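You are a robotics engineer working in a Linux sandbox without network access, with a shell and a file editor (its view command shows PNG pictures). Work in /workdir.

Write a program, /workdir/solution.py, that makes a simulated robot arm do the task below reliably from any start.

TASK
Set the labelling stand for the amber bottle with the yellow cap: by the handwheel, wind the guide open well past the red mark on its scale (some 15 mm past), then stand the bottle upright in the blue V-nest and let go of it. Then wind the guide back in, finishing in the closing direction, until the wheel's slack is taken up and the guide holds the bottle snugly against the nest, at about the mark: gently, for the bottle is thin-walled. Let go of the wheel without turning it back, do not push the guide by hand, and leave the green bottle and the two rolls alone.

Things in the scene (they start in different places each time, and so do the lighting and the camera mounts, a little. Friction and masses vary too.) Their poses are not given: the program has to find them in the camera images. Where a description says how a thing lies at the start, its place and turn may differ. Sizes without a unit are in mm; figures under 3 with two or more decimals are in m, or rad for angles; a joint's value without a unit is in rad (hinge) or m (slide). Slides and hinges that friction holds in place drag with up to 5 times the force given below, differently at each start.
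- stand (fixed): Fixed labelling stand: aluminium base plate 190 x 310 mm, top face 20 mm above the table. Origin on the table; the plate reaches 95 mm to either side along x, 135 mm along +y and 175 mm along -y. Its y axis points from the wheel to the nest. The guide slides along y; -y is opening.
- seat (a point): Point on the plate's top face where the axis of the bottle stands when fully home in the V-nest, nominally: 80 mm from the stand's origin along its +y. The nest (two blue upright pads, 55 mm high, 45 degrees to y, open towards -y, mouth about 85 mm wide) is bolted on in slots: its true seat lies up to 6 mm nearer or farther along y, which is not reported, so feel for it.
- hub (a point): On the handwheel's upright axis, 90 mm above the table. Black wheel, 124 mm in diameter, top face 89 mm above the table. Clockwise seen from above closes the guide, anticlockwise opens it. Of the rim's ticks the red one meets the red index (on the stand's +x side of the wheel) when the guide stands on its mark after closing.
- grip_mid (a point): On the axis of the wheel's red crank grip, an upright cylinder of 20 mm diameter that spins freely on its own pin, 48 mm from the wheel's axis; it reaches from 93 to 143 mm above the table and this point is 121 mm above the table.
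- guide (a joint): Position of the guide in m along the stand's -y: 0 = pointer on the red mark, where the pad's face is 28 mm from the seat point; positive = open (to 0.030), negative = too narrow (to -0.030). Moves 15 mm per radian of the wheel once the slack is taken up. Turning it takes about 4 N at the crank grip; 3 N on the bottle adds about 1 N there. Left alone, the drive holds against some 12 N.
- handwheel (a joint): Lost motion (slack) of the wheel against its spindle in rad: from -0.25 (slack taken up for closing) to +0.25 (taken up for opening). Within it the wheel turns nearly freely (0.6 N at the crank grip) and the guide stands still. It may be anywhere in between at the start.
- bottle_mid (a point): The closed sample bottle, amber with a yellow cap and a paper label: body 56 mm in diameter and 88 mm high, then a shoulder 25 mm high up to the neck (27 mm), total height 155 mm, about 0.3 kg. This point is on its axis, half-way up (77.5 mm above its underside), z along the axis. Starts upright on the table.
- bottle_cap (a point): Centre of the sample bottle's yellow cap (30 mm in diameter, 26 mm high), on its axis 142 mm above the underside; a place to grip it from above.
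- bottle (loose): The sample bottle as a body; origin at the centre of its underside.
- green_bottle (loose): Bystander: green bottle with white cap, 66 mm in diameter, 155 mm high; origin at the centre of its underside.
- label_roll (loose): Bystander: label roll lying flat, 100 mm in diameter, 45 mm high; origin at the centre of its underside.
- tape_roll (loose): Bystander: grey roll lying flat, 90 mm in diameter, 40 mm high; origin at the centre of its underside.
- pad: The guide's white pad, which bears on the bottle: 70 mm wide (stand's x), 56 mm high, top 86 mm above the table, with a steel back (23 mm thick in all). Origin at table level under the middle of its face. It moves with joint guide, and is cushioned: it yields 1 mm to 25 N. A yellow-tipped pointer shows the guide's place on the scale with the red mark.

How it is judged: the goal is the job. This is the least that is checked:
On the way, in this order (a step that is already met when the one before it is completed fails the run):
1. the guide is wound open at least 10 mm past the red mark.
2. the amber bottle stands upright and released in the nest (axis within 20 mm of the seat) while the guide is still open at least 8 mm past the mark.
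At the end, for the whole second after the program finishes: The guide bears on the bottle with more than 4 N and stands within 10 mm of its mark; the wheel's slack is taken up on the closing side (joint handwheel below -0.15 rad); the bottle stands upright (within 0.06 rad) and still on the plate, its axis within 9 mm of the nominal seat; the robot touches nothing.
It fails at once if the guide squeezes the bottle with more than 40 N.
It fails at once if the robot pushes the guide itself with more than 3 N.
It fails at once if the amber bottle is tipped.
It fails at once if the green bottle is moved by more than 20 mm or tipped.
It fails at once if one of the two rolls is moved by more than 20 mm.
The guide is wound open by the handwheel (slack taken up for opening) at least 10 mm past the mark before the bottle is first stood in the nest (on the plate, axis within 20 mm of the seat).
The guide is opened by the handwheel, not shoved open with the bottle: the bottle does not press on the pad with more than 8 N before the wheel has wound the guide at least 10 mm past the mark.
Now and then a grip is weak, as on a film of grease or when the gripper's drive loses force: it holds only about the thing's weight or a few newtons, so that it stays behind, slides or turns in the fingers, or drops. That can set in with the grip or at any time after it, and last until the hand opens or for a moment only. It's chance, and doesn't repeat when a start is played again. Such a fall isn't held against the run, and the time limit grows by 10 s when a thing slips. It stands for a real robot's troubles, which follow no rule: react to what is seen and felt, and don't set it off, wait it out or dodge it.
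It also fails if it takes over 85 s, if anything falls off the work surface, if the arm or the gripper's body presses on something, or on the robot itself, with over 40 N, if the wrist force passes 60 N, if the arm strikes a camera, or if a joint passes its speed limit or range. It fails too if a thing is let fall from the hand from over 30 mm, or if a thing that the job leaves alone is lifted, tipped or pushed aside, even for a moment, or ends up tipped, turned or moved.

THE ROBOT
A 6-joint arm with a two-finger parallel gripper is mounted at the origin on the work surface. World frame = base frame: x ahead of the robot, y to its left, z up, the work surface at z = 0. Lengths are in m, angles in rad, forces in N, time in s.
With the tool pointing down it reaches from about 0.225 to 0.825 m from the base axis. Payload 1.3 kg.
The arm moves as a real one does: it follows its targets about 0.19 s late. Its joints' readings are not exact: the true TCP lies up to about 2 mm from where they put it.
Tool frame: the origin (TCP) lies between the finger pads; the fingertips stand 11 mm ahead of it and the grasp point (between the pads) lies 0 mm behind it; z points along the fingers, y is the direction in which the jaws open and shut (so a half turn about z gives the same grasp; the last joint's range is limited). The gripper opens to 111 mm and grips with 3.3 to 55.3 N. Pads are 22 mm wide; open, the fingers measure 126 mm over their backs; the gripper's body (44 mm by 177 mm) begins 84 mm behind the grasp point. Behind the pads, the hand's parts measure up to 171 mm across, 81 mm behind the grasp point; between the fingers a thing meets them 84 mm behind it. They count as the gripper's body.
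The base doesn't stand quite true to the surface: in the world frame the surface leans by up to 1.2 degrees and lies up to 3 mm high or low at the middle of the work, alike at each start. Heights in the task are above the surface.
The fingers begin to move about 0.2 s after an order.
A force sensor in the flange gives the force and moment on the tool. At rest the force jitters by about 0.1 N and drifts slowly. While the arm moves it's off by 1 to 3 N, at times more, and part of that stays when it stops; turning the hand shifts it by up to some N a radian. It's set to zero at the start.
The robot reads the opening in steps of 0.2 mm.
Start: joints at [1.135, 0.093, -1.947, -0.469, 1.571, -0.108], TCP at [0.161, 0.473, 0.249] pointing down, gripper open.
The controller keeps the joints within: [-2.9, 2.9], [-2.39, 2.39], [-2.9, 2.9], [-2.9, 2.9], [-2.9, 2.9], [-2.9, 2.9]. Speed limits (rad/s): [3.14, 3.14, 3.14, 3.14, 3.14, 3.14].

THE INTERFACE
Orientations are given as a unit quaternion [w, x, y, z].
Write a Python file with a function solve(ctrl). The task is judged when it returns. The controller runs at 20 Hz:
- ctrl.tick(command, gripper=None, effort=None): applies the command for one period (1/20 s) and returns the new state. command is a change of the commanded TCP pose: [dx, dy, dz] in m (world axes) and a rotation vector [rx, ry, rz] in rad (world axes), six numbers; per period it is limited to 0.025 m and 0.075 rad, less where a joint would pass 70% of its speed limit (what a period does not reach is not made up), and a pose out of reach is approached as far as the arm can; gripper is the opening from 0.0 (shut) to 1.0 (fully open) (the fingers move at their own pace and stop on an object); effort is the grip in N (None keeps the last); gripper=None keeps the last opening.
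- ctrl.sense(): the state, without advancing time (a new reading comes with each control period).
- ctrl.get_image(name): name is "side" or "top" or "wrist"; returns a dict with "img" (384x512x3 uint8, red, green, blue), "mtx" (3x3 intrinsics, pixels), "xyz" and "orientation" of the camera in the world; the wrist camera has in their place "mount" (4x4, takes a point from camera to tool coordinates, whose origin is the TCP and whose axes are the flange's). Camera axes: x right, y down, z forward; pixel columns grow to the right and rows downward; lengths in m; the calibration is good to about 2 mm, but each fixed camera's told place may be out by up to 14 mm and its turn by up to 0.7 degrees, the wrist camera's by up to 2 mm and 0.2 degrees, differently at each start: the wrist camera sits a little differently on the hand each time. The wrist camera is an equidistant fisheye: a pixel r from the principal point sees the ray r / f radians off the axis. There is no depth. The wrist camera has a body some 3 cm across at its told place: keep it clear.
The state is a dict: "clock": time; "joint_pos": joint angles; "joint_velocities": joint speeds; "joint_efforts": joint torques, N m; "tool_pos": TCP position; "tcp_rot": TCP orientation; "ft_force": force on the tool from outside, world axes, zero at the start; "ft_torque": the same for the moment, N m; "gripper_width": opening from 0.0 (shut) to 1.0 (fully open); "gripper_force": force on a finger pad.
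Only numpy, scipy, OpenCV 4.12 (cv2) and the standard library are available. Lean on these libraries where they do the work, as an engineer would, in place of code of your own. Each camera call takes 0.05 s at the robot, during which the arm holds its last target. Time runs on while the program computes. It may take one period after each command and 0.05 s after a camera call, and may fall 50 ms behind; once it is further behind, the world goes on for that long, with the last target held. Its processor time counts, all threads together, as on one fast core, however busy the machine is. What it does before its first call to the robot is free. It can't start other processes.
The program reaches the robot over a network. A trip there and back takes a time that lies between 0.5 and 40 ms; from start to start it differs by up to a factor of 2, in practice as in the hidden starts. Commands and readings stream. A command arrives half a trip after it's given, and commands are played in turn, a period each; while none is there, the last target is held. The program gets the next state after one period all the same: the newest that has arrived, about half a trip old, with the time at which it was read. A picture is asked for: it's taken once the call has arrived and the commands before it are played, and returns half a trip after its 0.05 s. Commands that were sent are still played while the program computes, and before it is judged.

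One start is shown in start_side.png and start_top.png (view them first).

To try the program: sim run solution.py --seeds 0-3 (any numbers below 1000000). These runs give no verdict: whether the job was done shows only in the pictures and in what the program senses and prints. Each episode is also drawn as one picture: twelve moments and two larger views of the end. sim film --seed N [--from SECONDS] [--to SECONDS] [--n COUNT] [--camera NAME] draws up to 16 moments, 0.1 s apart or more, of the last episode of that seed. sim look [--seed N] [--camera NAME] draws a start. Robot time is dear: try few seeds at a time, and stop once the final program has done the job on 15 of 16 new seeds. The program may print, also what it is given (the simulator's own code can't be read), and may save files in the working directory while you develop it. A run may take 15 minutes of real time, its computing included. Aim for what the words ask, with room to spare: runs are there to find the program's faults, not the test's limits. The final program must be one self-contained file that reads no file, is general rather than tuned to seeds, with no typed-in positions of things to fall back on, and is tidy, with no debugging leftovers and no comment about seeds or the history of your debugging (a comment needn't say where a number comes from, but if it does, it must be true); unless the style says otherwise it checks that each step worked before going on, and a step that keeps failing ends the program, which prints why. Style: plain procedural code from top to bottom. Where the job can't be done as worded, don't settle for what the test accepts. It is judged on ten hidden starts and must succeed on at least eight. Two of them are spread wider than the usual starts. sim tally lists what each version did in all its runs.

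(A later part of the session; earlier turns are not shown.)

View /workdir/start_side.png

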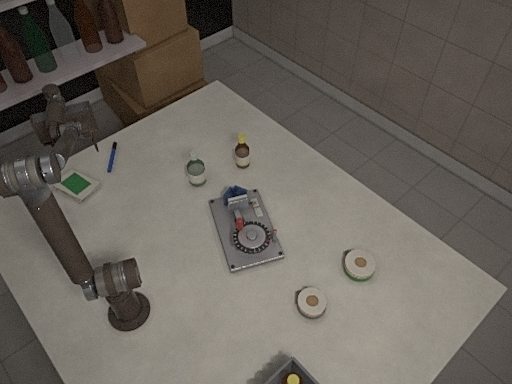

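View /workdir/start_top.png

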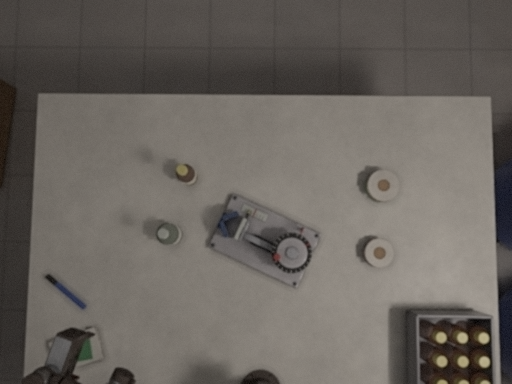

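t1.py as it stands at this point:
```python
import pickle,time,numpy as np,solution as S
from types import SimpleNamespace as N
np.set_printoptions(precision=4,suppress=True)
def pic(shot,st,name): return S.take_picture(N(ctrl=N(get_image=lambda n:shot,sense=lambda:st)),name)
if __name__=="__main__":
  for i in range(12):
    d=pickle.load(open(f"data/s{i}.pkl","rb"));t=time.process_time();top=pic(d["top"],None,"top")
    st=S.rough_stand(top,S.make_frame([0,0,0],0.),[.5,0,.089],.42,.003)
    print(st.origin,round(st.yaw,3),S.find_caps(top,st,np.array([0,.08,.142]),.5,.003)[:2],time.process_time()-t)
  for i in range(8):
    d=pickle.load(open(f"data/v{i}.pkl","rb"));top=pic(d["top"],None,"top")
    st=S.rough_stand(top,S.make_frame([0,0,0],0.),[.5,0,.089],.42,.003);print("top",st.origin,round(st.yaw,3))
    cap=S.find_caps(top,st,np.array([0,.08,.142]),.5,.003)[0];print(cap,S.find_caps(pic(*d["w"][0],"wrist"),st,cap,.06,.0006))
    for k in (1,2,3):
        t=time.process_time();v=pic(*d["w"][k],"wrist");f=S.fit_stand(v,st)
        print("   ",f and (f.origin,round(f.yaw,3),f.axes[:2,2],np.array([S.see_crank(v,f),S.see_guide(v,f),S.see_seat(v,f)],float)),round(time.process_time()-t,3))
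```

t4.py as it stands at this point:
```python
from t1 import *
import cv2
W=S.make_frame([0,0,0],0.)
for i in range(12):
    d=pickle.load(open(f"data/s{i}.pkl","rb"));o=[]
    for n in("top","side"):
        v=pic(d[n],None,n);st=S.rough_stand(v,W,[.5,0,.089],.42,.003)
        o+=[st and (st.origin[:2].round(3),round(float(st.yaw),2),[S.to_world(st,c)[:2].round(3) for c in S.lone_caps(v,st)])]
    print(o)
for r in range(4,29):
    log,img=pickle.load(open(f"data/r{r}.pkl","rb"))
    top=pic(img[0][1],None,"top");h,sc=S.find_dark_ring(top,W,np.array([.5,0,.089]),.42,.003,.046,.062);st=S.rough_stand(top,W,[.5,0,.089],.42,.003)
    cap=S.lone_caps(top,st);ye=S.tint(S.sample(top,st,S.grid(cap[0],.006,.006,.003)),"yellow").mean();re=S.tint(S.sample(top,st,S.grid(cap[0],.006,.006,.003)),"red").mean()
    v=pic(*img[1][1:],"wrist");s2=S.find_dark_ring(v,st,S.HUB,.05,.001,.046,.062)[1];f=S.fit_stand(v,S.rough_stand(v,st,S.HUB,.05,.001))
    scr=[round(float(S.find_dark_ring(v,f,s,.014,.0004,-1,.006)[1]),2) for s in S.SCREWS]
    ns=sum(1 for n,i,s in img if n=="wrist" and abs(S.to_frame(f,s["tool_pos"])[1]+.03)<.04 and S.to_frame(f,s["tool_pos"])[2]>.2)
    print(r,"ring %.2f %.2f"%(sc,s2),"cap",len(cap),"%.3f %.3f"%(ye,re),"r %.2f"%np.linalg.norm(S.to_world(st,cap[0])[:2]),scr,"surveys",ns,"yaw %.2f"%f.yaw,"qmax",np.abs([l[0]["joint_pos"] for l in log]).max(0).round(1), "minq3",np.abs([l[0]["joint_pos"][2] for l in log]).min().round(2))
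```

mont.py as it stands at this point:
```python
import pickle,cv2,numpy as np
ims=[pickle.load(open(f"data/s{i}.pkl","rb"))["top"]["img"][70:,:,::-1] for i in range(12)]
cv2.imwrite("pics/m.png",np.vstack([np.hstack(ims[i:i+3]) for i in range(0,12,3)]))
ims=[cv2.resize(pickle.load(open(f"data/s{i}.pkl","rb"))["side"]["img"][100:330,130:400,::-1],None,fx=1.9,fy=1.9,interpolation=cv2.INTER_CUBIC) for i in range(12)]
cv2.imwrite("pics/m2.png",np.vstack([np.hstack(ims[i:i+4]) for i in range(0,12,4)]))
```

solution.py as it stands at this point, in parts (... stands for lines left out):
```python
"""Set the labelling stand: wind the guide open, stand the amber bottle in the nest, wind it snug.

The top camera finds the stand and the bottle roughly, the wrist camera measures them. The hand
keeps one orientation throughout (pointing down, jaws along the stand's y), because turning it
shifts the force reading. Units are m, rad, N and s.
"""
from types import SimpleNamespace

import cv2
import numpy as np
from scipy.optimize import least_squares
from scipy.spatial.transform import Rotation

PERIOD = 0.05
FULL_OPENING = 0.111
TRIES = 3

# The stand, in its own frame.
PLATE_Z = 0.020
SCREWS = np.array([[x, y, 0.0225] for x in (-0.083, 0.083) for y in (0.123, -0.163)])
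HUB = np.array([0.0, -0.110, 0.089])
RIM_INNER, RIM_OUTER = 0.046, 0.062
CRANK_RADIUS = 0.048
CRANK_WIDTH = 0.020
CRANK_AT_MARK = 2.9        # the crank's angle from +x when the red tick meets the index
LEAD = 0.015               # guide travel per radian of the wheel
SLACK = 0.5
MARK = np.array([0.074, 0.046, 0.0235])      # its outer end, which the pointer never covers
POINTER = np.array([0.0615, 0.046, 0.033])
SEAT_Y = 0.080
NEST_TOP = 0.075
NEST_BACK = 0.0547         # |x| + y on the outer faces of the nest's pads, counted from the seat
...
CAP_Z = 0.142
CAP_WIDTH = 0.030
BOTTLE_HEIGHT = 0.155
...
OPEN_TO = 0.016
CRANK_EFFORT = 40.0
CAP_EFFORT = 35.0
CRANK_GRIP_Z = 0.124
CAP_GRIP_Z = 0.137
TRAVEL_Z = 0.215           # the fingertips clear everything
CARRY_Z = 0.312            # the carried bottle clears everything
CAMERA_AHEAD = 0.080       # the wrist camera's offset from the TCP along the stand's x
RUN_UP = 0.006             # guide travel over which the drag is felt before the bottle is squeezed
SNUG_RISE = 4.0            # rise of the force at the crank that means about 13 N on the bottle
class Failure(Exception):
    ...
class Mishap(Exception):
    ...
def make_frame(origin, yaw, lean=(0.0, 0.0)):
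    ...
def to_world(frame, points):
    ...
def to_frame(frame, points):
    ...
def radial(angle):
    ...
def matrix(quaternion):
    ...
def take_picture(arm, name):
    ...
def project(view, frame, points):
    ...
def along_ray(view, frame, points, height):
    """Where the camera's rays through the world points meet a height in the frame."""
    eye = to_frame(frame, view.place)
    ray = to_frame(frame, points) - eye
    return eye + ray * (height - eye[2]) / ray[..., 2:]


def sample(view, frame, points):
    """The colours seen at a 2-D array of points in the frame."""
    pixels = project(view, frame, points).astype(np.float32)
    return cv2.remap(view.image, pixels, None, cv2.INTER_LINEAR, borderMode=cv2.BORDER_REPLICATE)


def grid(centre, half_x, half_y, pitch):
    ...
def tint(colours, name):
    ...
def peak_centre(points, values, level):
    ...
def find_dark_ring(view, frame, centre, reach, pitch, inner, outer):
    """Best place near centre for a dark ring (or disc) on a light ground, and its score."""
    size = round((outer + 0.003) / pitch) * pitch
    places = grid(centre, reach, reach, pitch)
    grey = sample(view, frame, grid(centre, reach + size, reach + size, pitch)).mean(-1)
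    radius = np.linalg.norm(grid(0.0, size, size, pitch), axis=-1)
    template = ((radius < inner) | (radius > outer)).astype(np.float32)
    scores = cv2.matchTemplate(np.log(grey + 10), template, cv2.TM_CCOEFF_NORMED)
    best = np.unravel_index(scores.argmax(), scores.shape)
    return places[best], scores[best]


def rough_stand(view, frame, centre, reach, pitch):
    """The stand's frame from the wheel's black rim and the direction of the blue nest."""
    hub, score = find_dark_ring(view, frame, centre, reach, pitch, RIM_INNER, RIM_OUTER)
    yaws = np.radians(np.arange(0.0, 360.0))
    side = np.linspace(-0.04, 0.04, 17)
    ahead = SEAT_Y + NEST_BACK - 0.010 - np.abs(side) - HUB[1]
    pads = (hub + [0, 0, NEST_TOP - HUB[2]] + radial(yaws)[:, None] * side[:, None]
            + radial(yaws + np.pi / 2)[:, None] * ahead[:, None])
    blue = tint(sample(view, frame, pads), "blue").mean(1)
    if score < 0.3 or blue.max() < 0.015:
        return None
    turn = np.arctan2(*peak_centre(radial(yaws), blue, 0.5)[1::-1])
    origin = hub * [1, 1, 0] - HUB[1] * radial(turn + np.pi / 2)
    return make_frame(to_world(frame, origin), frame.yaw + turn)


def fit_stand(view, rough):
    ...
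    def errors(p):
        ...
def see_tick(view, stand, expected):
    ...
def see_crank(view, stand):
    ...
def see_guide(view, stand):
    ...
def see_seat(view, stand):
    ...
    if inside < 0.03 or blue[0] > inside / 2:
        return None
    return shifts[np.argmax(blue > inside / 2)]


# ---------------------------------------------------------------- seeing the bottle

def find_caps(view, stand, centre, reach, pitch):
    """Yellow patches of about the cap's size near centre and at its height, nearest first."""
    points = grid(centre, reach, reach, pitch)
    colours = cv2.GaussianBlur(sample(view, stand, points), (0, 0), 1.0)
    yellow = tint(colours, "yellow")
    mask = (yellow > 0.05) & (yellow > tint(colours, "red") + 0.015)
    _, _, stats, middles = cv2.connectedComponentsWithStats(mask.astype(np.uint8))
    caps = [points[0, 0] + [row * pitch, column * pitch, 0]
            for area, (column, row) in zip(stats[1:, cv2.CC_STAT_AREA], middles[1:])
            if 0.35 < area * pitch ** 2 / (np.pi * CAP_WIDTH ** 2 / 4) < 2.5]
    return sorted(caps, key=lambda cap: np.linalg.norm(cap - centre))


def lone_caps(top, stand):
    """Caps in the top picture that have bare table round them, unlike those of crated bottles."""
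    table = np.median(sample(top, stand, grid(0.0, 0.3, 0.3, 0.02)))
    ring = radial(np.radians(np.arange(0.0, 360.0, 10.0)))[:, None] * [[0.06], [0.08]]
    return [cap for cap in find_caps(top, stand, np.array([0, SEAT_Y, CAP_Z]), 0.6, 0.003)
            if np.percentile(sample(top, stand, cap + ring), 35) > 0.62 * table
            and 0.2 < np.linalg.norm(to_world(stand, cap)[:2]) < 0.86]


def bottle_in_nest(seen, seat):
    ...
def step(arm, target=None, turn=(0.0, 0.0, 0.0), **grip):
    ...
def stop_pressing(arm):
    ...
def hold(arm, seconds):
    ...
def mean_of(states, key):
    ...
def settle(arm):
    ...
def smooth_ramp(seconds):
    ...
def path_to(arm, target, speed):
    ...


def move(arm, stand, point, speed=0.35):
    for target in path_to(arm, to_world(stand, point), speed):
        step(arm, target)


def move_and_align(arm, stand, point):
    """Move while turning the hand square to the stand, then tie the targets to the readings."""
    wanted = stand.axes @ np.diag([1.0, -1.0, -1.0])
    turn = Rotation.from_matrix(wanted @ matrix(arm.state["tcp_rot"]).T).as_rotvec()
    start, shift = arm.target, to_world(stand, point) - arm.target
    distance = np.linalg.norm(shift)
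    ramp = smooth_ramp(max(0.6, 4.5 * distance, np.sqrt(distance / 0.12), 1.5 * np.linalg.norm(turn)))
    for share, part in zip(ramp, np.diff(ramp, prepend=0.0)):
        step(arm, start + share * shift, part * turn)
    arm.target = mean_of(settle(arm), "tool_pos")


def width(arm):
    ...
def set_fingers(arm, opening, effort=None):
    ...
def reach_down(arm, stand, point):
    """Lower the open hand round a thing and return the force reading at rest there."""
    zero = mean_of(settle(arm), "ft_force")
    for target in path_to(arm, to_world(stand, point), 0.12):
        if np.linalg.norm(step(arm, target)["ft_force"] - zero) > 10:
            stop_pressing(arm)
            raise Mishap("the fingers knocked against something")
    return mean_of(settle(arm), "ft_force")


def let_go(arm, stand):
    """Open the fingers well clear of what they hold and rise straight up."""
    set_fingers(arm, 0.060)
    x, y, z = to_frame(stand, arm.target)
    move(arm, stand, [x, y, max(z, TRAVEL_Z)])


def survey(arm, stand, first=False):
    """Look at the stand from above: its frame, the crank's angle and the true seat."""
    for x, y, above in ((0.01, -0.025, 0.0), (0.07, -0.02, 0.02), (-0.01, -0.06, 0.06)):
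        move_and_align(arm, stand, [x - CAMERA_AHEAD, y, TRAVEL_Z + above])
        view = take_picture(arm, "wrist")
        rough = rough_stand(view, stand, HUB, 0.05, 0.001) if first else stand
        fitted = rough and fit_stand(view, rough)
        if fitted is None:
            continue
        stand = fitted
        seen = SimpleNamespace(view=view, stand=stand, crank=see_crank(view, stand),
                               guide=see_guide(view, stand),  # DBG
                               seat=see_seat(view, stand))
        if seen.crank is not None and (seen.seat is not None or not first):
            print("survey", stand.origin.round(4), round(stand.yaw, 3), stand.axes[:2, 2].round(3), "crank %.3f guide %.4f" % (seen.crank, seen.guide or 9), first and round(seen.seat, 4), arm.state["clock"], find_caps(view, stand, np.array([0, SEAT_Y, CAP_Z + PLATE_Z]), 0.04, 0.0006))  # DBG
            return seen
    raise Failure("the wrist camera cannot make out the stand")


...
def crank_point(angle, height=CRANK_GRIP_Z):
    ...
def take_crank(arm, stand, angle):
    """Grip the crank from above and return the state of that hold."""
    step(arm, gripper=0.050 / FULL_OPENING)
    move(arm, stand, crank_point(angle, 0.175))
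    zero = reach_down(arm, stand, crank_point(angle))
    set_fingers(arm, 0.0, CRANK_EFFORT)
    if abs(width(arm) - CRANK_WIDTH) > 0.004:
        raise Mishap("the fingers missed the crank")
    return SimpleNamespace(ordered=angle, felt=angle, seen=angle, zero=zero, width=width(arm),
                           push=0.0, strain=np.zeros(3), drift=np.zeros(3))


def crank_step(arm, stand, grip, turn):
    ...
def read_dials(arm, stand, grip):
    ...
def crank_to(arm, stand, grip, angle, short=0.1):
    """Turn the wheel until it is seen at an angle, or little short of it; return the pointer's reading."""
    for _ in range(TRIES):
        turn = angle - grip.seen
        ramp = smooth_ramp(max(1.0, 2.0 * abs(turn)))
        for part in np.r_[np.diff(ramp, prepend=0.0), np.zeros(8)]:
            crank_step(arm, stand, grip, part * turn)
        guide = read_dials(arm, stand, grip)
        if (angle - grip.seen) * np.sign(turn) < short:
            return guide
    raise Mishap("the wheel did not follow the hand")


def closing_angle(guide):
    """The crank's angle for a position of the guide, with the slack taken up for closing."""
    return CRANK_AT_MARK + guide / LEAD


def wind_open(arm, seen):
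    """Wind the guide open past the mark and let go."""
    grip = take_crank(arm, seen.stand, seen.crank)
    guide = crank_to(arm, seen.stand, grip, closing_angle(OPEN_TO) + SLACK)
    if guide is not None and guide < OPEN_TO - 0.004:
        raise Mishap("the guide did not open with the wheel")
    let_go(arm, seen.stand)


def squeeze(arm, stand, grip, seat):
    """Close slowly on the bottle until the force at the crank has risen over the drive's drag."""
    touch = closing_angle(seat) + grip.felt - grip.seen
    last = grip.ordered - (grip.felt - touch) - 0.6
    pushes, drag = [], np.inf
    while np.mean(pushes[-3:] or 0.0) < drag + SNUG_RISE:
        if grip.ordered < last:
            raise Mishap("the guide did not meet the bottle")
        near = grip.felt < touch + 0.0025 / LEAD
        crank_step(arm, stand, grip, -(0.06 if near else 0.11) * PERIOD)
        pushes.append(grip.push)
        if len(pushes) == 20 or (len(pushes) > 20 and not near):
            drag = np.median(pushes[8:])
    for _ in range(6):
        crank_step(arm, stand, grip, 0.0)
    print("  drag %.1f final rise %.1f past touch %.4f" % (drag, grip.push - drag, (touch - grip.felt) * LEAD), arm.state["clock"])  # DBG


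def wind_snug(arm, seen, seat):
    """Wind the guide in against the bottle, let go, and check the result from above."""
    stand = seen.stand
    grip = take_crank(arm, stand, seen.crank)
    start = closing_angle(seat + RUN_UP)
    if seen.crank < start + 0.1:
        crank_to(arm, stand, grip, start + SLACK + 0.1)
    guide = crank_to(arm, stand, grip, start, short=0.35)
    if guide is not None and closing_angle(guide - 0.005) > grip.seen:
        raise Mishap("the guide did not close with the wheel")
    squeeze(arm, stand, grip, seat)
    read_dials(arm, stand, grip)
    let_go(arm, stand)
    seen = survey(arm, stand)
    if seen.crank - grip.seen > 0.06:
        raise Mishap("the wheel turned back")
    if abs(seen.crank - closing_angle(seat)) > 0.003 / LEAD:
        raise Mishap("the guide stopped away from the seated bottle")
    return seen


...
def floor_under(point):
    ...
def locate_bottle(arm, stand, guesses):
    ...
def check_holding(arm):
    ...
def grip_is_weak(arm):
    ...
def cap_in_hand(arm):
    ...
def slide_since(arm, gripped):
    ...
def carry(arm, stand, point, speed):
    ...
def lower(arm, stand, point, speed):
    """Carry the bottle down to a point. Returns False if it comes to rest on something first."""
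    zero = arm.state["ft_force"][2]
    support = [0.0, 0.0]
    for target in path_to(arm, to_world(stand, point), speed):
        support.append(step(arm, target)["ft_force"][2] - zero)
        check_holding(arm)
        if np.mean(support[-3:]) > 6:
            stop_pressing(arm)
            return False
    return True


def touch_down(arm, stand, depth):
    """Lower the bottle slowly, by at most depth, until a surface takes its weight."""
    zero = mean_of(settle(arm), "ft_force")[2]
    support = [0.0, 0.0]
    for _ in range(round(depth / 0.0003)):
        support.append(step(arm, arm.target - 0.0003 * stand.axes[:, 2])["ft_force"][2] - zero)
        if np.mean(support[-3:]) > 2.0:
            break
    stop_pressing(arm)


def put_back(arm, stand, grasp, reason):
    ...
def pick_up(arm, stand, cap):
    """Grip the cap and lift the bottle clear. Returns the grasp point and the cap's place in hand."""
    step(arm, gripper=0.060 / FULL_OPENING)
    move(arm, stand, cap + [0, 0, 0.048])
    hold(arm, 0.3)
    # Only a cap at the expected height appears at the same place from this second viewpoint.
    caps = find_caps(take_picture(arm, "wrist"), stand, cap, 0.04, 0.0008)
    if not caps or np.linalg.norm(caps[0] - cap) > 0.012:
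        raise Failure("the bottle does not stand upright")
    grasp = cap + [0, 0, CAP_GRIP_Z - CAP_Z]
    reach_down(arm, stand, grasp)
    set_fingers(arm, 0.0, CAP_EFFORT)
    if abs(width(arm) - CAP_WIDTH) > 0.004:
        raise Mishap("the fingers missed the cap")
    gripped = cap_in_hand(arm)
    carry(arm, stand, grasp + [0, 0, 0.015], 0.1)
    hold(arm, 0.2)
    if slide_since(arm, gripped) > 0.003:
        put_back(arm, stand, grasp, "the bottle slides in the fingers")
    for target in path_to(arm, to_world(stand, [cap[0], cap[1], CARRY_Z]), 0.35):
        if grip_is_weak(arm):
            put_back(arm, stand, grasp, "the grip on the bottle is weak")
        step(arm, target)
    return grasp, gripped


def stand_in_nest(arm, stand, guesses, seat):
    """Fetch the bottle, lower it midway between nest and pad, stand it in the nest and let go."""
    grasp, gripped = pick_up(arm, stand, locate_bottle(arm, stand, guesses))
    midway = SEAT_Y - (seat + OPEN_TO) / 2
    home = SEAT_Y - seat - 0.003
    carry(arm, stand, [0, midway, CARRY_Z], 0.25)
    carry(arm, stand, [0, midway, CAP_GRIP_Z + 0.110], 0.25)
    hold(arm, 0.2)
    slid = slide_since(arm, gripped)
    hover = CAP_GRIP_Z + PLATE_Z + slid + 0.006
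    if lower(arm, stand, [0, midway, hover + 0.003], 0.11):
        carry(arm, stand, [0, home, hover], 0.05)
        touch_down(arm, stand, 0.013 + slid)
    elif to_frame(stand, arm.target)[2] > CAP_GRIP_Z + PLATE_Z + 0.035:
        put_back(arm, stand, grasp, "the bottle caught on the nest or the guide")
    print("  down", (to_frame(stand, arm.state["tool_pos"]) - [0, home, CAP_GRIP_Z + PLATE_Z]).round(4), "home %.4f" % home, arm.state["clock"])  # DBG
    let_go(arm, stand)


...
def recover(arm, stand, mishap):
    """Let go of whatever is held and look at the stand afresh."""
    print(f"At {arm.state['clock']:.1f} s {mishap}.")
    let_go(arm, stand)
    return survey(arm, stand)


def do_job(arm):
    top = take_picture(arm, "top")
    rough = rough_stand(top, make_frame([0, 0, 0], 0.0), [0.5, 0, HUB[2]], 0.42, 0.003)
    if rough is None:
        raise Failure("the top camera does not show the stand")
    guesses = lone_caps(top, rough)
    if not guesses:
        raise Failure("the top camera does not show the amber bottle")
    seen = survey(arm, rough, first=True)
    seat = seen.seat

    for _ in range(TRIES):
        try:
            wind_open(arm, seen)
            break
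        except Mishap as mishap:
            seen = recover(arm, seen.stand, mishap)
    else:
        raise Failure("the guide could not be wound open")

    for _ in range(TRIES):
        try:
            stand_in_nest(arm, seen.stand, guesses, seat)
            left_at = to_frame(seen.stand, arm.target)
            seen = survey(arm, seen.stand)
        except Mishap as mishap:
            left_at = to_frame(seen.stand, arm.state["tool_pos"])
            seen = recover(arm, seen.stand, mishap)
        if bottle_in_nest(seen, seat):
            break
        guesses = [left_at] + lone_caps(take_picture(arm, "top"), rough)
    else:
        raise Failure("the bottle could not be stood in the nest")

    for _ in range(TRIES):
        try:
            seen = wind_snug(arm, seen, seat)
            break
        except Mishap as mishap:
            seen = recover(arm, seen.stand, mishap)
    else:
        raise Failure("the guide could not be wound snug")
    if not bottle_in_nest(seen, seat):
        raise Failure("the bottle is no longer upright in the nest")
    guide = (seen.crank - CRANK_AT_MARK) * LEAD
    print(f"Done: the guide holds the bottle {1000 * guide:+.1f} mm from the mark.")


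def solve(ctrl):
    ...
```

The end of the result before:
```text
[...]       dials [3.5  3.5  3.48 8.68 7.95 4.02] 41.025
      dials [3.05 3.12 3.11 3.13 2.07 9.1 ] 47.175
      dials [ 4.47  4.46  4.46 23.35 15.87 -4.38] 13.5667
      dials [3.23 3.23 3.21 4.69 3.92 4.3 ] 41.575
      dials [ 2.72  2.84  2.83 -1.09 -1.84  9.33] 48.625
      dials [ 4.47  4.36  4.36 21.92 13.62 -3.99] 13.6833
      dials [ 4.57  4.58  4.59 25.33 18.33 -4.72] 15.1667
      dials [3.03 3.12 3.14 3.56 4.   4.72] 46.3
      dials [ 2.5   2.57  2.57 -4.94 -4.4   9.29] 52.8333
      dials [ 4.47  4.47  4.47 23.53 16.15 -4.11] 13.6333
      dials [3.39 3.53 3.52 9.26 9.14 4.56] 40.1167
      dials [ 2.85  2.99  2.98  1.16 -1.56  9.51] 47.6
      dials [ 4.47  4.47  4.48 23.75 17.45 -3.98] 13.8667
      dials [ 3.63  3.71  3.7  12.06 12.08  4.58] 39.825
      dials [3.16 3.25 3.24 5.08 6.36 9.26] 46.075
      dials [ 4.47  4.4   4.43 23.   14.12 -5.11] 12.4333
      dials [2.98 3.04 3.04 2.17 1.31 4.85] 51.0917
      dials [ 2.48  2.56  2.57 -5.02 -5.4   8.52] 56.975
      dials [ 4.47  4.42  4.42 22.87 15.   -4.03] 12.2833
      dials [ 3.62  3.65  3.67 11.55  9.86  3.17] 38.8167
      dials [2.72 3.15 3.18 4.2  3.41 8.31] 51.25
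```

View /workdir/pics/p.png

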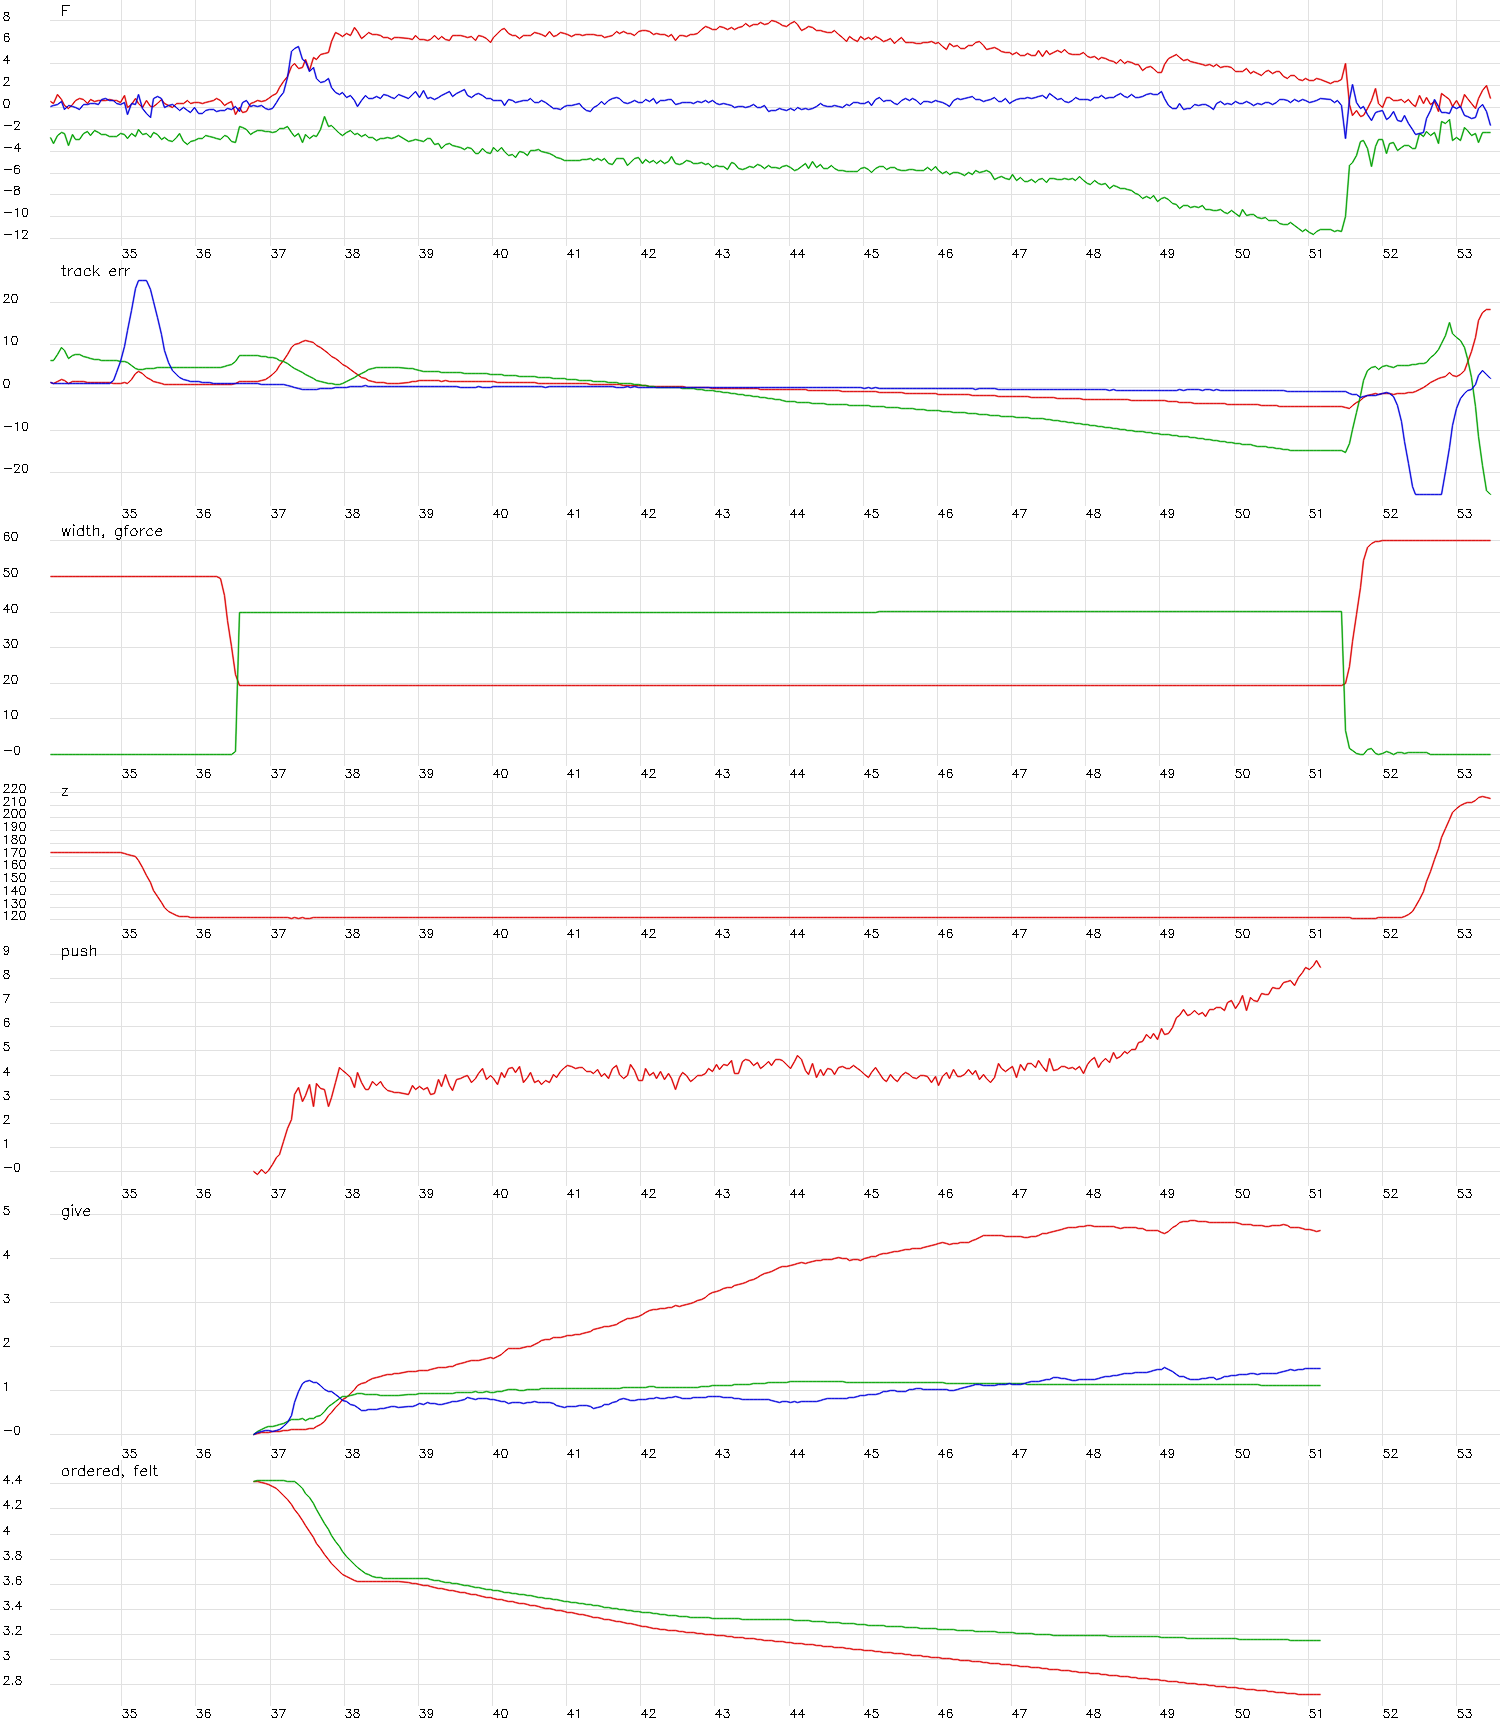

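```bash
cd /workdir; python3 - <<'E'
import re
s=open("solution.py").read()
def rep(a,b):
    global s
    assert s.count(a)==1,a
    s=s.replace(a,b)
s="".join(l for l in s.splitlines(True) if not l.rstrip().endswith("# DBG"))
rep('''def let_go(arm, stand):
    """Open the fingers well clear of what they hold and rise straight up."""
    set_fingers(arm, 0.060)''','''def let_go(arm, stand):
    """Open the fingers and rise straight up; wider at the wheel, where the loaded arm springs."""
    at_wheel = np.linalg.norm((to_frame(stand, arm.target) - HUB)[:2]) < 2 * CRANK_RADIUS
    set_fingers(arm, 0.085 if at_wheel else 0.060)''')
rep('''def move_and_align(''','''def arrive(arm, stand, point, speed=0.35):
    """Move, come to rest, and make up any travel that the arm has lost on the way."""
    for _ in range(TRIES):
        move(arm, stand, point, speed)
        reached = mean_of(settle(arm), "tool_pos")
        if np.linalg.norm(reached - arm.target) < 0.005:
            return
        arm.target = reached
    raise Failure("the arm cannot reach its target")


def move_and_align(''')
rep('''    zero = mean_of(settle(arm), "ft_force")
    for target in path_to(arm, to_world(stand, point), 0.12):''','''    zero = arm.state["ft_force"]
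    for target in path_to(arm, to_world(stand, point), 0.12):''')
rep("    move(arm, stand, crank_point(angle, 0.175))","    arrive(arm, stand, crank_point(angle, 0.175))")
rep("    move(arm, stand, cap + [0, 0, 0.048])\n    hold(arm, 0.3)\n","    arrive(arm, stand, cap + [0, 0, 0.048])\n")
rep("    carry(arm, stand, [0, midway, CAP_GRIP_Z + 0.110], 0.25)\n    hold(arm, 0.2)\n","    arrive(arm, stand, [0, midway, CAP_GRIP_Z + 0.110], 0.25)\n")
rep("    last = grip.ordered - (grip.felt - touch) - 0.6\n","")
rep("if grip.ordered < last:","if grip.felt < touch - 0.005 / LEAD or grip.felt - grip.ordered > 0.9:")
rep("0.06 if near else 0.11","0.07 if near else 0.11")
rep('''    for _ in range(6):
        crank_step(arm, stand, grip, 0.0)
''','''    for _ in range(6):
        crank_step(arm, stand, grip, 0.0)
    print(f"The crank's force rose by {grip.push - drag:.1f} N over a drag of {drag:.1f} N.")
''')
rep('''        raise Mishap("the guide did not open with the wheel")
''','''        raise Mishap("the guide did not open with the wheel")
    print(f"The guide is open to {1000 * guide_position(grip.seen - SLACK):.1f} mm past the mark.")
''')
rep('''def wind_open(''','''def guide_position(angle):
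    """The inverse of closing_angle."""
    return (angle - CRANK_AT_MARK) * LEAD


def wind_open(''')
rep("closing_angle(guide - 0.005) > grip.seen","guide > guide_position(grip.seen) + 0.005")
rep("abs(seen.crank - closing_angle(seat)) > 0.003 / LEAD","abs(guide_position(seen.crank) - seat) > 0.003")
rep('''    guide = (seen.crank - CRANK_AT_MARK) * LEAD
    print(f"Done: the guide holds the bottle {1000 * guide:+.1f} mm from the mark.")''','''    print(f"Done: the guide stands {1000 * guide_position(seen.crank):+.1f} mm from the mark, "
          f"the seat was seen at {1000 * seat:+.1f} mm.")''')
i,j=s.index("def do_job"),s.index("    seen = survey(arm, rough, first=True)")
s=s[:i]+'''def first_look(arm):
    """The stand's rough frame, and the rough places of bottle caps in it, from a fixed camera."""
    for name in ("top", "side"):
        view = take_picture(arm, name)
        rough = rough_stand(view, make_frame([0, 0, 0], 0.0), [MID_REACH, 0, HUB[2]], 0.42, 0.003)
        guesses = rough and lone_caps(view, rough)
        if guesses:
            return rough, guesses
    raise Failure("no fixed camera shows both the stand and the amber bottle")


def do_job(arm):
    rough, guesses = first_look(arm)
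'''+s[j:]
rep("FULL_OPENING = 0.111\n","FULL_OPENING = 0.111\nMID_REACH = 0.525\n")
rep("score < 0.3","score < 0.4")
rep("yellow > 0.05","yellow > 0.04")
rep('''def lone_caps(top, stand):
    """Caps in the top picture that have bare table round them, unlike those of crated bottles."""''','''def lone_caps(view, stand):
    """Caps within reach that have bare table round them, unlike those of crated bottles."""''')
s=s.replace("sample(top,","sample(view,").replace("find_caps(top,","find_caps(view,")
rep('''    """Turn the wheel until it is seen at an angle, or little short of it; return the pointer's reading."""''','''    """Turn the wheel to an angle, or a little short of it, and return the pointer's reading."""''')
rep('''    if seen.crank < start + 0.1:
''','''    if seen.crank < start + 0.1:
        # Too close to feel the drag before the bottle is met: back off first.
''')
rep("The top camera finds","A fixed camera finds")
open("solution.py","w").write(s)
E
cat > t5.py <<'E'
from t1 import *
W=S.make_frame([0,0,0],0.)
for r in range(4,29):
    log,img=pickle.load(open(f"data/r{r}.pkl","rb"))
    top=pic(img[0][1],None,"top");st=S.rough_stand(top,W,[.525,0,.089],.42,.003);g=S.lone_caps(top,st)
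    v=pic(*img[1][1:],"wrist");f=S.fit_stand(v,S.rough_stand(v,st,S.HUB,.05,.001));o=[]
    for n,i,s in img[2:]:
        p=S.to_frame(f,s["tool_pos"])
        if n=="wrist" and p[1]>.15 and p[2]>.18: o.append(S.find_caps(pic(i,s,n),f,g[0],.08,.0007))
    print(r,len(g),[(len(c),(c[0][:2]*1e3).round(1)) for c in o if c][:2],len(S.find_caps(v,f,np.array([0,-.2,.142]),.15,.001)))
for i in range(12):
    d=pickle.load(open(f"data/s{i}.pkl","rb"));v=pic(d["side"],None,"side");st=S.rough_stand(v,W,[.525,0,.089],.42,.003);print(st and len(S.lone_caps(v,st)),end=" ")
E
python3 t5.py; awk 'length>101' solution.py; sed -n '/moving the arm/,$p' solution.py
```

```text
4 2 [(1, array([-202.6,  194.1])), (1, array([-205. ,  194.5]))] 0
5 1 [(1, array([-59. , 271.2])), (1, array([-60.3, 271.6]))] 0
6 2 [(1, array([146.8, 260.3])), (1, array([144.9, 260.2]))] 0
7 1 [(1, array([ 55. , 200.9])), (1, array([ 53.8, 200.6]))] 0
8 1 [(1, array([-178.2,  194.6])), (1, array([-178.6,  194.7]))] 0
9 1 [(1, array([ 36.8, 328.9])), (1, array([ 33.4, 328.7]))] 0
10 1 [] 0
11 1 [(1, array([101.9, 200.3])), (1, array([100.2, 200.7]))] 0
12 1 [(1, array([-45.7, 292.6])), (1, array([-47.1, 292.6]))] 0
13 1 [(1, array([-132.2,  240.1])), (1, array([-134.1,  240. ]))] 0
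14 1 [(1, array([130.4, 250.1])), (1, array([128.2, 250. ]))] 0
15 1 [(1, array([-207.2,  372.4])), (1, array([-208.2,  372.4]))] 0
16 1 [(1, array([121.4, 434.5])), (1, array([118.9, 434.4]))] 0
17 1 [(1, array([-183. ,  215.7])), (1, array([-186.9,  217.5]))] 0
18 1 [(1, array([112.3, 323.6])), (1, array([110.5, 323.4]))] 0
19 1 [(1, array([-216.9,  306.8])), (1, array([-219.7,  308.4]))] 0
20 1 [(1, array([ 54.5, 200.7])), (1, array([ 53. , 200.9]))] 0
21 1 [(1, array([-41.9, 193.6])), (1, array([-42.9, 193.8]))] 0
22 1 [(1, array([-21.5, 346.2])), (1, array([-21.7, 345.5]))] 0
23 1 [(1, array([-200.1,  238.1])), (1, array([-201.3,  238.4]))] 0
24 1 [(1, array([-435.6,  281.4])), (1, array([-439.3,  283.4]))] 0
25 1 [(1, array([-166.3,  160.3])), (1, array([-167.2,  160.6]))] 0
26 1 [(1, array([ 69. , 233.7])), (1, array([ 68.2, 233.9]))] 0
27 1 [] 0
28 1 [(1, array([-89.2, 270.8])), (1, array([-91., 271.]))] 0
1 1 1 1 1 1 0 0 0 1 0 1     ramp = smooth_ramp(max(0.6, 4.5 * distance, np.sqrt(distance / 0.12), 1.5 * np.linalg.norm(turn)))
    """Grip the cap and lift the bottle clear. Returns the grasp point and the cap's place in hand."""
# ---------------------------------------------------------------- moving the arm

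def step(arm, target=None, turn=(0.0, 0.0, 0.0), **grip):
    """One control period towards a world position."""
    shift = np.zeros(3) if target is None else target - arm.target
    shift *= min(1.0, 0.024 / max(np.linalg.norm(shift), 1e-9))
    arm.target = arm.target + shift
    arm.state = arm.ctrl.tick(np.r_[shift, turn], **grip)
    return arm.state


def stop_pressing(arm):
    """Take the target back to where the hand is."""
    step(arm, np.array(arm.state["tool_pos"]))


def hold(arm, seconds):
    return [step(arm) for _ in range(round(seconds / PERIOD))]


def mean_of(states, key):
    return np.mean([state[key] for state in states], axis=0)


def settle(arm):
    """Wait until the arm has stopped ringing."""
    recent = hold(arm, 0.4)
    while len(recent) < 30 and np.ptp([s["tool_pos"] for s in recent[-5:]], axis=0).max() > 0.0005:
        recent.append(step(arm))
    return recent[-5:]


def smooth_ramp(seconds):
    t = np.linspace(0, 1, max(2, int(np.ceil(seconds / PERIOD))) + 1)[1:]
    return t ** 3 * (10 - 15 * t + 6 * t ** 2)


def path_to(arm, target, speed):
    distance = np.linalg.norm(target - arm.target)
    seconds = max(1.875 * distance / speed, np.sqrt(distance / 0.12))
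    return arm.target + smooth_ramp(seconds)[:, None] * (target - arm.target)


def move(arm, stand, point, speed=0.35):
    for target in path_to(arm, to_world(stand, point), speed):
        step(arm, target)


def arrive(arm, stand, point, speed=0.35):
    """Move, come to rest, and make up any travel that the arm has lost on the way."""
    for _ in range(TRIES):
        move(arm, stand, point, speed)
        reached = mean_of(settle(arm), "tool_pos")
        if np.linalg.norm(reached - arm.target) < 0.005:
            return
        arm.target = reached
    raise Failure("the arm cannot reach its target")


def move_and_align(arm, stand, point):
    """Move while turning the hand square to the stand, then tie the targets to the readings."""
    wanted = stand.axes @ np.diag([1.0, -1.0, -1.0])
    turn = Rotation.from_matrix(wanted @ matrix(arm.state["tcp_rot"]).T).as_rotvec()
    start, shift = arm.target, to_world(stand, point) - arm.target
    distance = np.linalg.norm(shift)
    ramp = smooth_ramp(max(0.6, 4.5 * distance, np.sqrt(distance / 0.12), 1.5 * np.linalg.norm(turn)))
    for share, part in zip(ramp, np.diff(ramp, prepend=0.0)):
        step(arm, start + share * shift, part * turn)
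    arm.target = mean_of(settle(arm), "tool_pos")


def width(arm):
    return arm.state["gripper_width"] * FULL_OPENING


def set_fingers(arm, opening, effort=None):
    """Order an opening and wait until the fingers stand still."""
    step(arm, gripper=opening / FULL_OPENING, effort=effort)
    widths = [state["gripper_width"] for state in hold(arm, 0.4)]
    while len(widths) < 40 and np.ptp(widths[-4:]) > 0.004:
        widths.append(step(arm)["gripper_width"])


def reach_down(arm, stand, point):
    """Lower the open hand round a thing and return the force reading at rest there."""
    zero = arm.state["ft_force"]
    for target in path_to(arm, to_world(stand, point), 0.12):
        if np.linalg.norm(step(arm, target)["ft_force"] - zero) > 10:
            stop_pressing(arm)
            raise Mishap("the fingers knocked against something")
    return mean_of(settle(arm), "ft_force")


def let_go(arm, stand):
    """Open the fingers and rise straight up; wider at the wheel, where the loaded arm springs."""
    at_wheel = np.linalg.norm((to_frame(stand, arm.target) - HUB)[:2]) < 2 * CRANK_RADIUS
    set_fingers(arm, 0.085 if at_wheel else 0.060)
    x, y, z = to_frame(stand, arm.target)
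    move(arm, stand, [x, y, max(z, TRAVEL_Z)])


def survey(arm, stand, first=False):
    """Look at the stand from above: its frame, the crank's angle and the true seat."""
    for x, y, above in ((0.01, -0.025, 0.0), (0.07, -0.02, 0.02), (-0.01, -0.06, 0.06)):
        move_and_align(arm, stand, [x - CAMERA_AHEAD, y, TRAVEL_Z + above])
        view = take_picture(arm, "wrist")
        rough = rough_stand(view, stand, HUB, 0.05, 0.001) if first else stand
        fitted = rough and fit_stand(view, rough)
        if fitted is None:
            continue
        stand = fitted
        seen = SimpleNamespace(view=view, stand=stand, crank=see_crank(view, stand),
                               seat=see_seat(view, stand))
        if seen.crank is not None and (seen.seat is not None or not first):
            return seen
    raise Failure("the wrist camera cannot make out the stand")


# ---------------------------------------------------------------- working the wheel

def crank_point(angle, height=CRANK_GRIP_Z):
    return np.array([0.0, HUB[1], height]) + CRANK_RADIUS * radial(angle)


def take_crank(arm, stand, angle):
    """Grip the crank from above and return the state of that hold."""
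    step(arm, gripper=0.050 / FULL_OPENING)
    arrive(arm, stand, crank_point(angle, 0.175))
    zero = reach_down(arm, stand, crank_point(angle))
    set_fingers(arm, 0.0, CRANK_EFFORT)
    if abs(width(arm) - CRANK_WIDTH) > 0.004:
        raise Mishap("the fingers missed the crank")
    return SimpleNamespace(ordered=angle, felt=angle, seen=angle, zero=zero, width=width(arm),
                           push=0.0, strain=np.zeros(3), drift=np.zeros(3))


def crank_step(arm, stand, grip, turn):
    """Turn the crank for one period, yielding like a spring to forces across its path."""
    grip.ordered += turn
    give = grip.drift + 2.5e-4 * grip.strain
    state = step(arm, to_world(stand, crank_point(grip.ordered) + give))
    force = (state["ft_force"] - grip.zero) @ stand.axes
    x, y, _ = to_frame(stand, state["tool_pos"]) - give - HUB
    grip.felt = np.unwrap([grip.ordered, np.arctan2(y, x)])[1]
    anticlockwise = radial(grip.felt + np.pi / 2)
    grip.push = force @ anticlockwise
    grip.strain += 0.3 * (force - grip.push * anticlockwise - grip.strain)
    grip.drift += 8e-5 * PERIOD * grip.strain
    if abs(width(arm) - grip.width) > 0.003:
        raise Mishap("the crank slipped in the fingers")
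    if np.linalg.norm(grip.strain) > 25 or abs(grip.push) > 35:
        stop_pressing(arm)
        raise Mishap("the crank resists too hard")


def read_dials(arm, stand, grip):
    """Look at the held wheel: note its angle and return what the guide's pointer shows."""
    view = take_picture(arm, "wrist")
    stand = fit_stand(view, stand) or stand
    grip.seen, guide = see_tick(view, stand, grip.felt), see_guide(view, stand)
    return guide


def crank_to(arm, stand, grip, angle, short=0.1):
    """Turn the wheel to an angle, or a little short of it, and return the pointer's reading."""
    for _ in range(TRIES):
        turn = angle - grip.seen
        ramp = smooth_ramp(max(1.0, 2.0 * abs(turn)))
        for part in np.r_[np.diff(ramp, prepend=0.0), np.zeros(8)]:
            crank_step(arm, stand, grip, part * turn)
        guide = read_dials(arm, stand, grip)
        if (angle - grip.seen) * np.sign(turn) < short:
            return guide
    raise Mishap("the wheel did not follow the hand")


def closing_angle(guide):
    """The crank's angle for a position of the guide, with the slack taken up for closing."""
    return CRANK_AT_MARK + guide / LEAD


def guide_position(angle):
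    """The inverse of closing_angle."""
    return (angle - CRANK_AT_MARK) * LEAD


def wind_open(arm, seen):
    """Wind the guide open past the mark and let go."""
    grip = take_crank(arm, seen.stand, seen.crank)
    guide = crank_to(arm, seen.stand, grip, closing_angle(OPEN_TO) + SLACK)
    if guide is not None and guide < OPEN_TO - 0.004:
        raise Mishap("the guide did not open with the wheel")
    print(f"The guide is open to {1000 * guide_position(grip.seen - SLACK):.1f} mm past the mark.")
    let_go(arm, seen.stand)


def squeeze(arm, stand, grip, seat):
    """Close slowly on the bottle until the force at the crank has risen over the drive's drag."""
    touch = closing_angle(seat) + grip.felt - grip.seen
    pushes, drag = [], np.inf
    while np.mean(pushes[-3:] or 0.0) < drag + SNUG_RISE:
        if grip.felt < touch - 0.005 / LEAD or grip.felt - grip.ordered > 0.9:
            raise Mishap("the guide did not meet the bottle")
        near = grip.felt < touch + 0.0025 / LEAD
        crank_step(arm, stand, grip, -(0.07 if near else 0.11) * PERIOD)
        pushes.append(grip.push)
        if len(pushes) == 20 or (len(pushes) > 20 and not near):
            drag = np.median(pushes[8:])
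    for _ in range(6):
        crank_step(arm, stand, grip, 0.0)
    print(f"The crank's force rose by {grip.push - drag:.1f} N over a drag of {drag:.1f} N.")


def wind_snug(arm, seen, seat):
    """Wind the guide in against the bottle, let go, and check the result from above."""
    stand = seen.stand
    grip = take_crank(arm, stand, seen.crank)
    start = closing_angle(seat + RUN_UP)
    if seen.crank < start + 0.1:
        # Too close to feel the drag before the bottle is met: back off first.
        crank_to(arm, stand, grip, start + SLACK + 0.1)
    guide = crank_to(arm, stand, grip, start, short=0.35)
    if guide is not None and guide > guide_position(grip.seen) + 0.005:
        raise Mishap("the guide did not close with the wheel")
    squeeze(arm, stand, grip, seat)
    read_dials(arm, stand, grip)
    let_go(arm, stand)
    seen = survey(arm, stand)
    if seen.crank - grip.seen > 0.06:
        raise Mishap("the wheel turned back")
    if abs(guide_position(seen.crank) - seat) > 0.003:
        raise Mishap("the guide stopped away from the seated bottle")
    return seen


# ---------------------------------------------------------------- handling the bottle

def floor_under(point):
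    """Height of the surface under a point in the stand's frame."""
    return PLATE_Z if abs(point[0]) < 0.095 and -0.175 < point[1] < 0.135 else 0.0


def locate_bottle(arm, stand, guesses):
    """The cap's centre, measured from straight above the first guess that has a cap near it."""
    for guess in guesses[:2]:
        for _ in range(2):
            guess = np.r_[guess[:2], CAP_Z + floor_under(guess)]
            move_and_align(arm, stand, guess + [-CAMERA_AHEAD, 0, TRAVEL_Z + 0.015 - CAP_Z])
            caps = find_caps(take_picture(arm, "wrist"), stand, guess, 0.08, 0.0007)
            if not caps:
                break
            cap = caps[0]
            if np.linalg.norm(cap - guess) < 0.03 and floor_under(cap) == floor_under(guess):
                return cap
            guess = cap
    raise Mishap("the bottle was not found")


def check_holding(arm):
    if width(arm) < CAP_WIDTH - 0.006:
        raise Mishap("the bottle slipped out of the fingers")


def grip_is_weak(arm):
    return arm.state["gripper_force"] < 0.8 * CAP_EFFORT


def cap_in_hand(arm):
    """Where the cap appears along the hand's x, or None if it is not seen."""
    view = take_picture(arm, "wrist")
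    check_holding(arm)
    hand = SimpleNamespace(origin=arm.state["tool_pos"],
                           axes=matrix(arm.state["tcp_rot"]) @ np.diag([1.0, -1.0, -1.0]))
    caps = find_caps(view, hand, np.array([0, 0, CAP_Z - CAP_GRIP_Z]), 0.04, 0.0008)
    return caps[0][0] if caps else None


def slide_since(arm, gripped):
    """How far the cap has slid down; the slanting view shows half of that as a shift along x."""
    now = cap_in_hand(arm)
    return 0.0 if None in (gripped, now) else np.clip(2 * (now - gripped), 0.0, 0.025)


def carry(arm, stand, point, speed):
    for target in path_to(arm, to_world(stand, point), speed):
        step(arm, target)
        check_holding(arm)


def lower(arm, stand, point, speed):
    """Carry the bottle down to a point. Returns False if it comes to rest on something first."""
    zero = arm.state["ft_force"][2]
    support = [0.0, 0.0]
    for target in path_to(arm, to_world(stand, point), speed):
        support.append(step(arm, target)["ft_force"][2] - zero)
        check_holding(arm)
        if np.mean(support[-3:]) > 6:
            stop_pressing(arm)
            return False
    return True


def touch_down(arm, stand, depth):
    """Lower the bottle slowly, by at most depth, until a surface takes its weight."""
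    zero = mean_of(settle(arm), "ft_force")[2]
    support = [0.0, 0.0]
    for _ in range(round(depth / 0.0003)):
        support.append(step(arm, arm.target - 0.0003 * stand.axes[:, 2])["ft_force"][2] - zero)
        if np.mean(support[-3:]) > 2.0:
            break
    stop_pressing(arm)


def put_back(arm, stand, grasp, reason):
    """Set the bottle down where it was picked up, to be gripped afresh."""
    x, y, _ = to_frame(stand, arm.target)
    if np.hypot(x - grasp[0], y - grasp[1]) > 0.005:
        carry(arm, stand, [x, y, CARRY_Z], 0.3)
        carry(arm, stand, [grasp[0], grasp[1], CARRY_Z], 0.25)
    lower(arm, stand, grasp + [0, 0, 0.001], 0.2)
    hold(arm, 0.3)
    raise Mishap(reason)


def pick_up(arm, stand, cap):
    """Grip the cap and lift the bottle clear. Returns the grasp point and the cap's place in hand."""
    step(arm, gripper=0.060 / FULL_OPENING)
    arrive(arm, stand, cap + [0, 0, 0.048])
    # Only a cap at the expected height appears at the same place from this second viewpoint.
    caps = find_caps(take_picture(arm, "wrist"), stand, cap, 0.04, 0.0008)
    if not caps or np.linalg.norm(caps[0] - cap) > 0.012:
        raise Failure("the bottle does not stand upright")
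    grasp = cap + [0, 0, CAP_GRIP_Z - CAP_Z]
    reach_down(arm, stand, grasp)
    set_fingers(arm, 0.0, CAP_EFFORT)
    if abs(width(arm) - CAP_WIDTH) > 0.004:
        raise Mishap("the fingers missed the cap")
    gripped = cap_in_hand(arm)
    carry(arm, stand, grasp + [0, 0, 0.015], 0.1)
    hold(arm, 0.2)
    if slide_since(arm, gripped) > 0.003:
        put_back(arm, stand, grasp, "the bottle slides in the fingers")
    for target in path_to(arm, to_world(stand, [cap[0], cap[1], CARRY_Z]), 0.35):
        if grip_is_weak(arm):
            put_back(arm, stand, grasp, "the grip on the bottle is weak")
        step(arm, target)
    return grasp, gripped


def stand_in_nest(arm, stand, guesses, seat):
    """Fetch the bottle, lower it midway between nest and pad, stand it in the nest and let go."""
    grasp, gripped = pick_up(arm, stand, locate_bottle(arm, stand, guesses))
    midway = SEAT_Y - (seat + OPEN_TO) / 2
    home = SEAT_Y - seat - 0.003
    carry(arm, stand, [0, midway, CARRY_Z], 0.25)
    arrive(arm, stand, [0, midway, CAP_GRIP_Z + 0.110], 0.25)
    slid = slide_since(arm, gripped)
    hover = CAP_GRIP_Z + PLATE_Z + slid + 0.006
    if lower(arm, stand, [0, midway, hover + 0.003], 0.11):
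        carry(arm, stand, [0, home, hover], 0.05)
        touch_down(arm, stand, 0.013 + slid)
    elif to_frame(stand, arm.target)[2] > CAP_GRIP_Z + PLATE_Z + 0.035:
        put_back(arm, stand, grasp, "the bottle caught on the nest or the guide")
    let_go(arm, stand)


# ---------------------------------------------------------------- the job

def recover(arm, stand, mishap):
    """Let go of whatever is held and look at the stand afresh."""
    print(f"At {arm.state['clock']:.1f} s {mishap}.")
    let_go(arm, stand)
    return survey(arm, stand)


def first_look(arm):
    """The stand's rough frame, and the rough places of bottle caps in it, from a fixed camera."""
    for name in ("top", "side"):
        view = take_picture(arm, name)
        rough = rough_stand(view, make_frame([0, 0, 0], 0.0), [MID_REACH, 0, HUB[2]], 0.42, 0.003)
        guesses = rough and lone_caps(view, rough)
        if guesses:
            return rough, guesses
    raise Failure("no fixed camera shows both the stand and the amber bottle")


def do_job(arm):
    rough, guesses = first_look(arm)
    seen = survey(arm, rough, first=True)
    seat = seen.seat

    for _ in range(TRIES):
        try:
            wind_open(arm, seen)
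            break
        except Mishap as mishap:
            seen = recover(arm, seen.stand, mishap)
    else:
        raise Failure("the guide could not be wound open")

    for _ in range(TRIES):
        try:
            stand_in_nest(arm, seen.stand, guesses, seat)
            left_at = to_frame(seen.stand, arm.target)
            seen = survey(arm, seen.stand)
        except Mishap as mishap:
            left_at = to_frame(seen.stand, arm.state["tool_pos"])
            seen = recover(arm, seen.stand, mishap)
        if bottle_in_nest(seen, seat):
            break
        guesses = [left_at] + lone_caps(take_picture(arm, "top"), rough)
    else:
        raise Failure("the bottle could not be stood in the nest")

    for _ in range(TRIES):
        try:
            seen = wind_snug(arm, seen, seat)
            break
        except Mishap as mishap:
            seen = recover(arm, seen.stand, mishap)
    else:
        raise Failure("the guide could not be wound snug")
    if not bottle_in_nest(seen, seat):
        raise Failure("the bottle is no longer upright in the nest")
    print(f"Done: the guide stands {1000 * guide_position(seen.crank):+.1f} mm from the mark, "
          f"the seat was seen at {1000 * seat:+.1f} mm.")


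def solve(ctrl):
    state = ctrl.sense()
    try:
        do_job(SimpleNamespace(ctrl=ctrl, state=state, target=np.array(state["tool_pos"])))
    except Failure as reason:
        print(f"Stopped: {reason}.")
```

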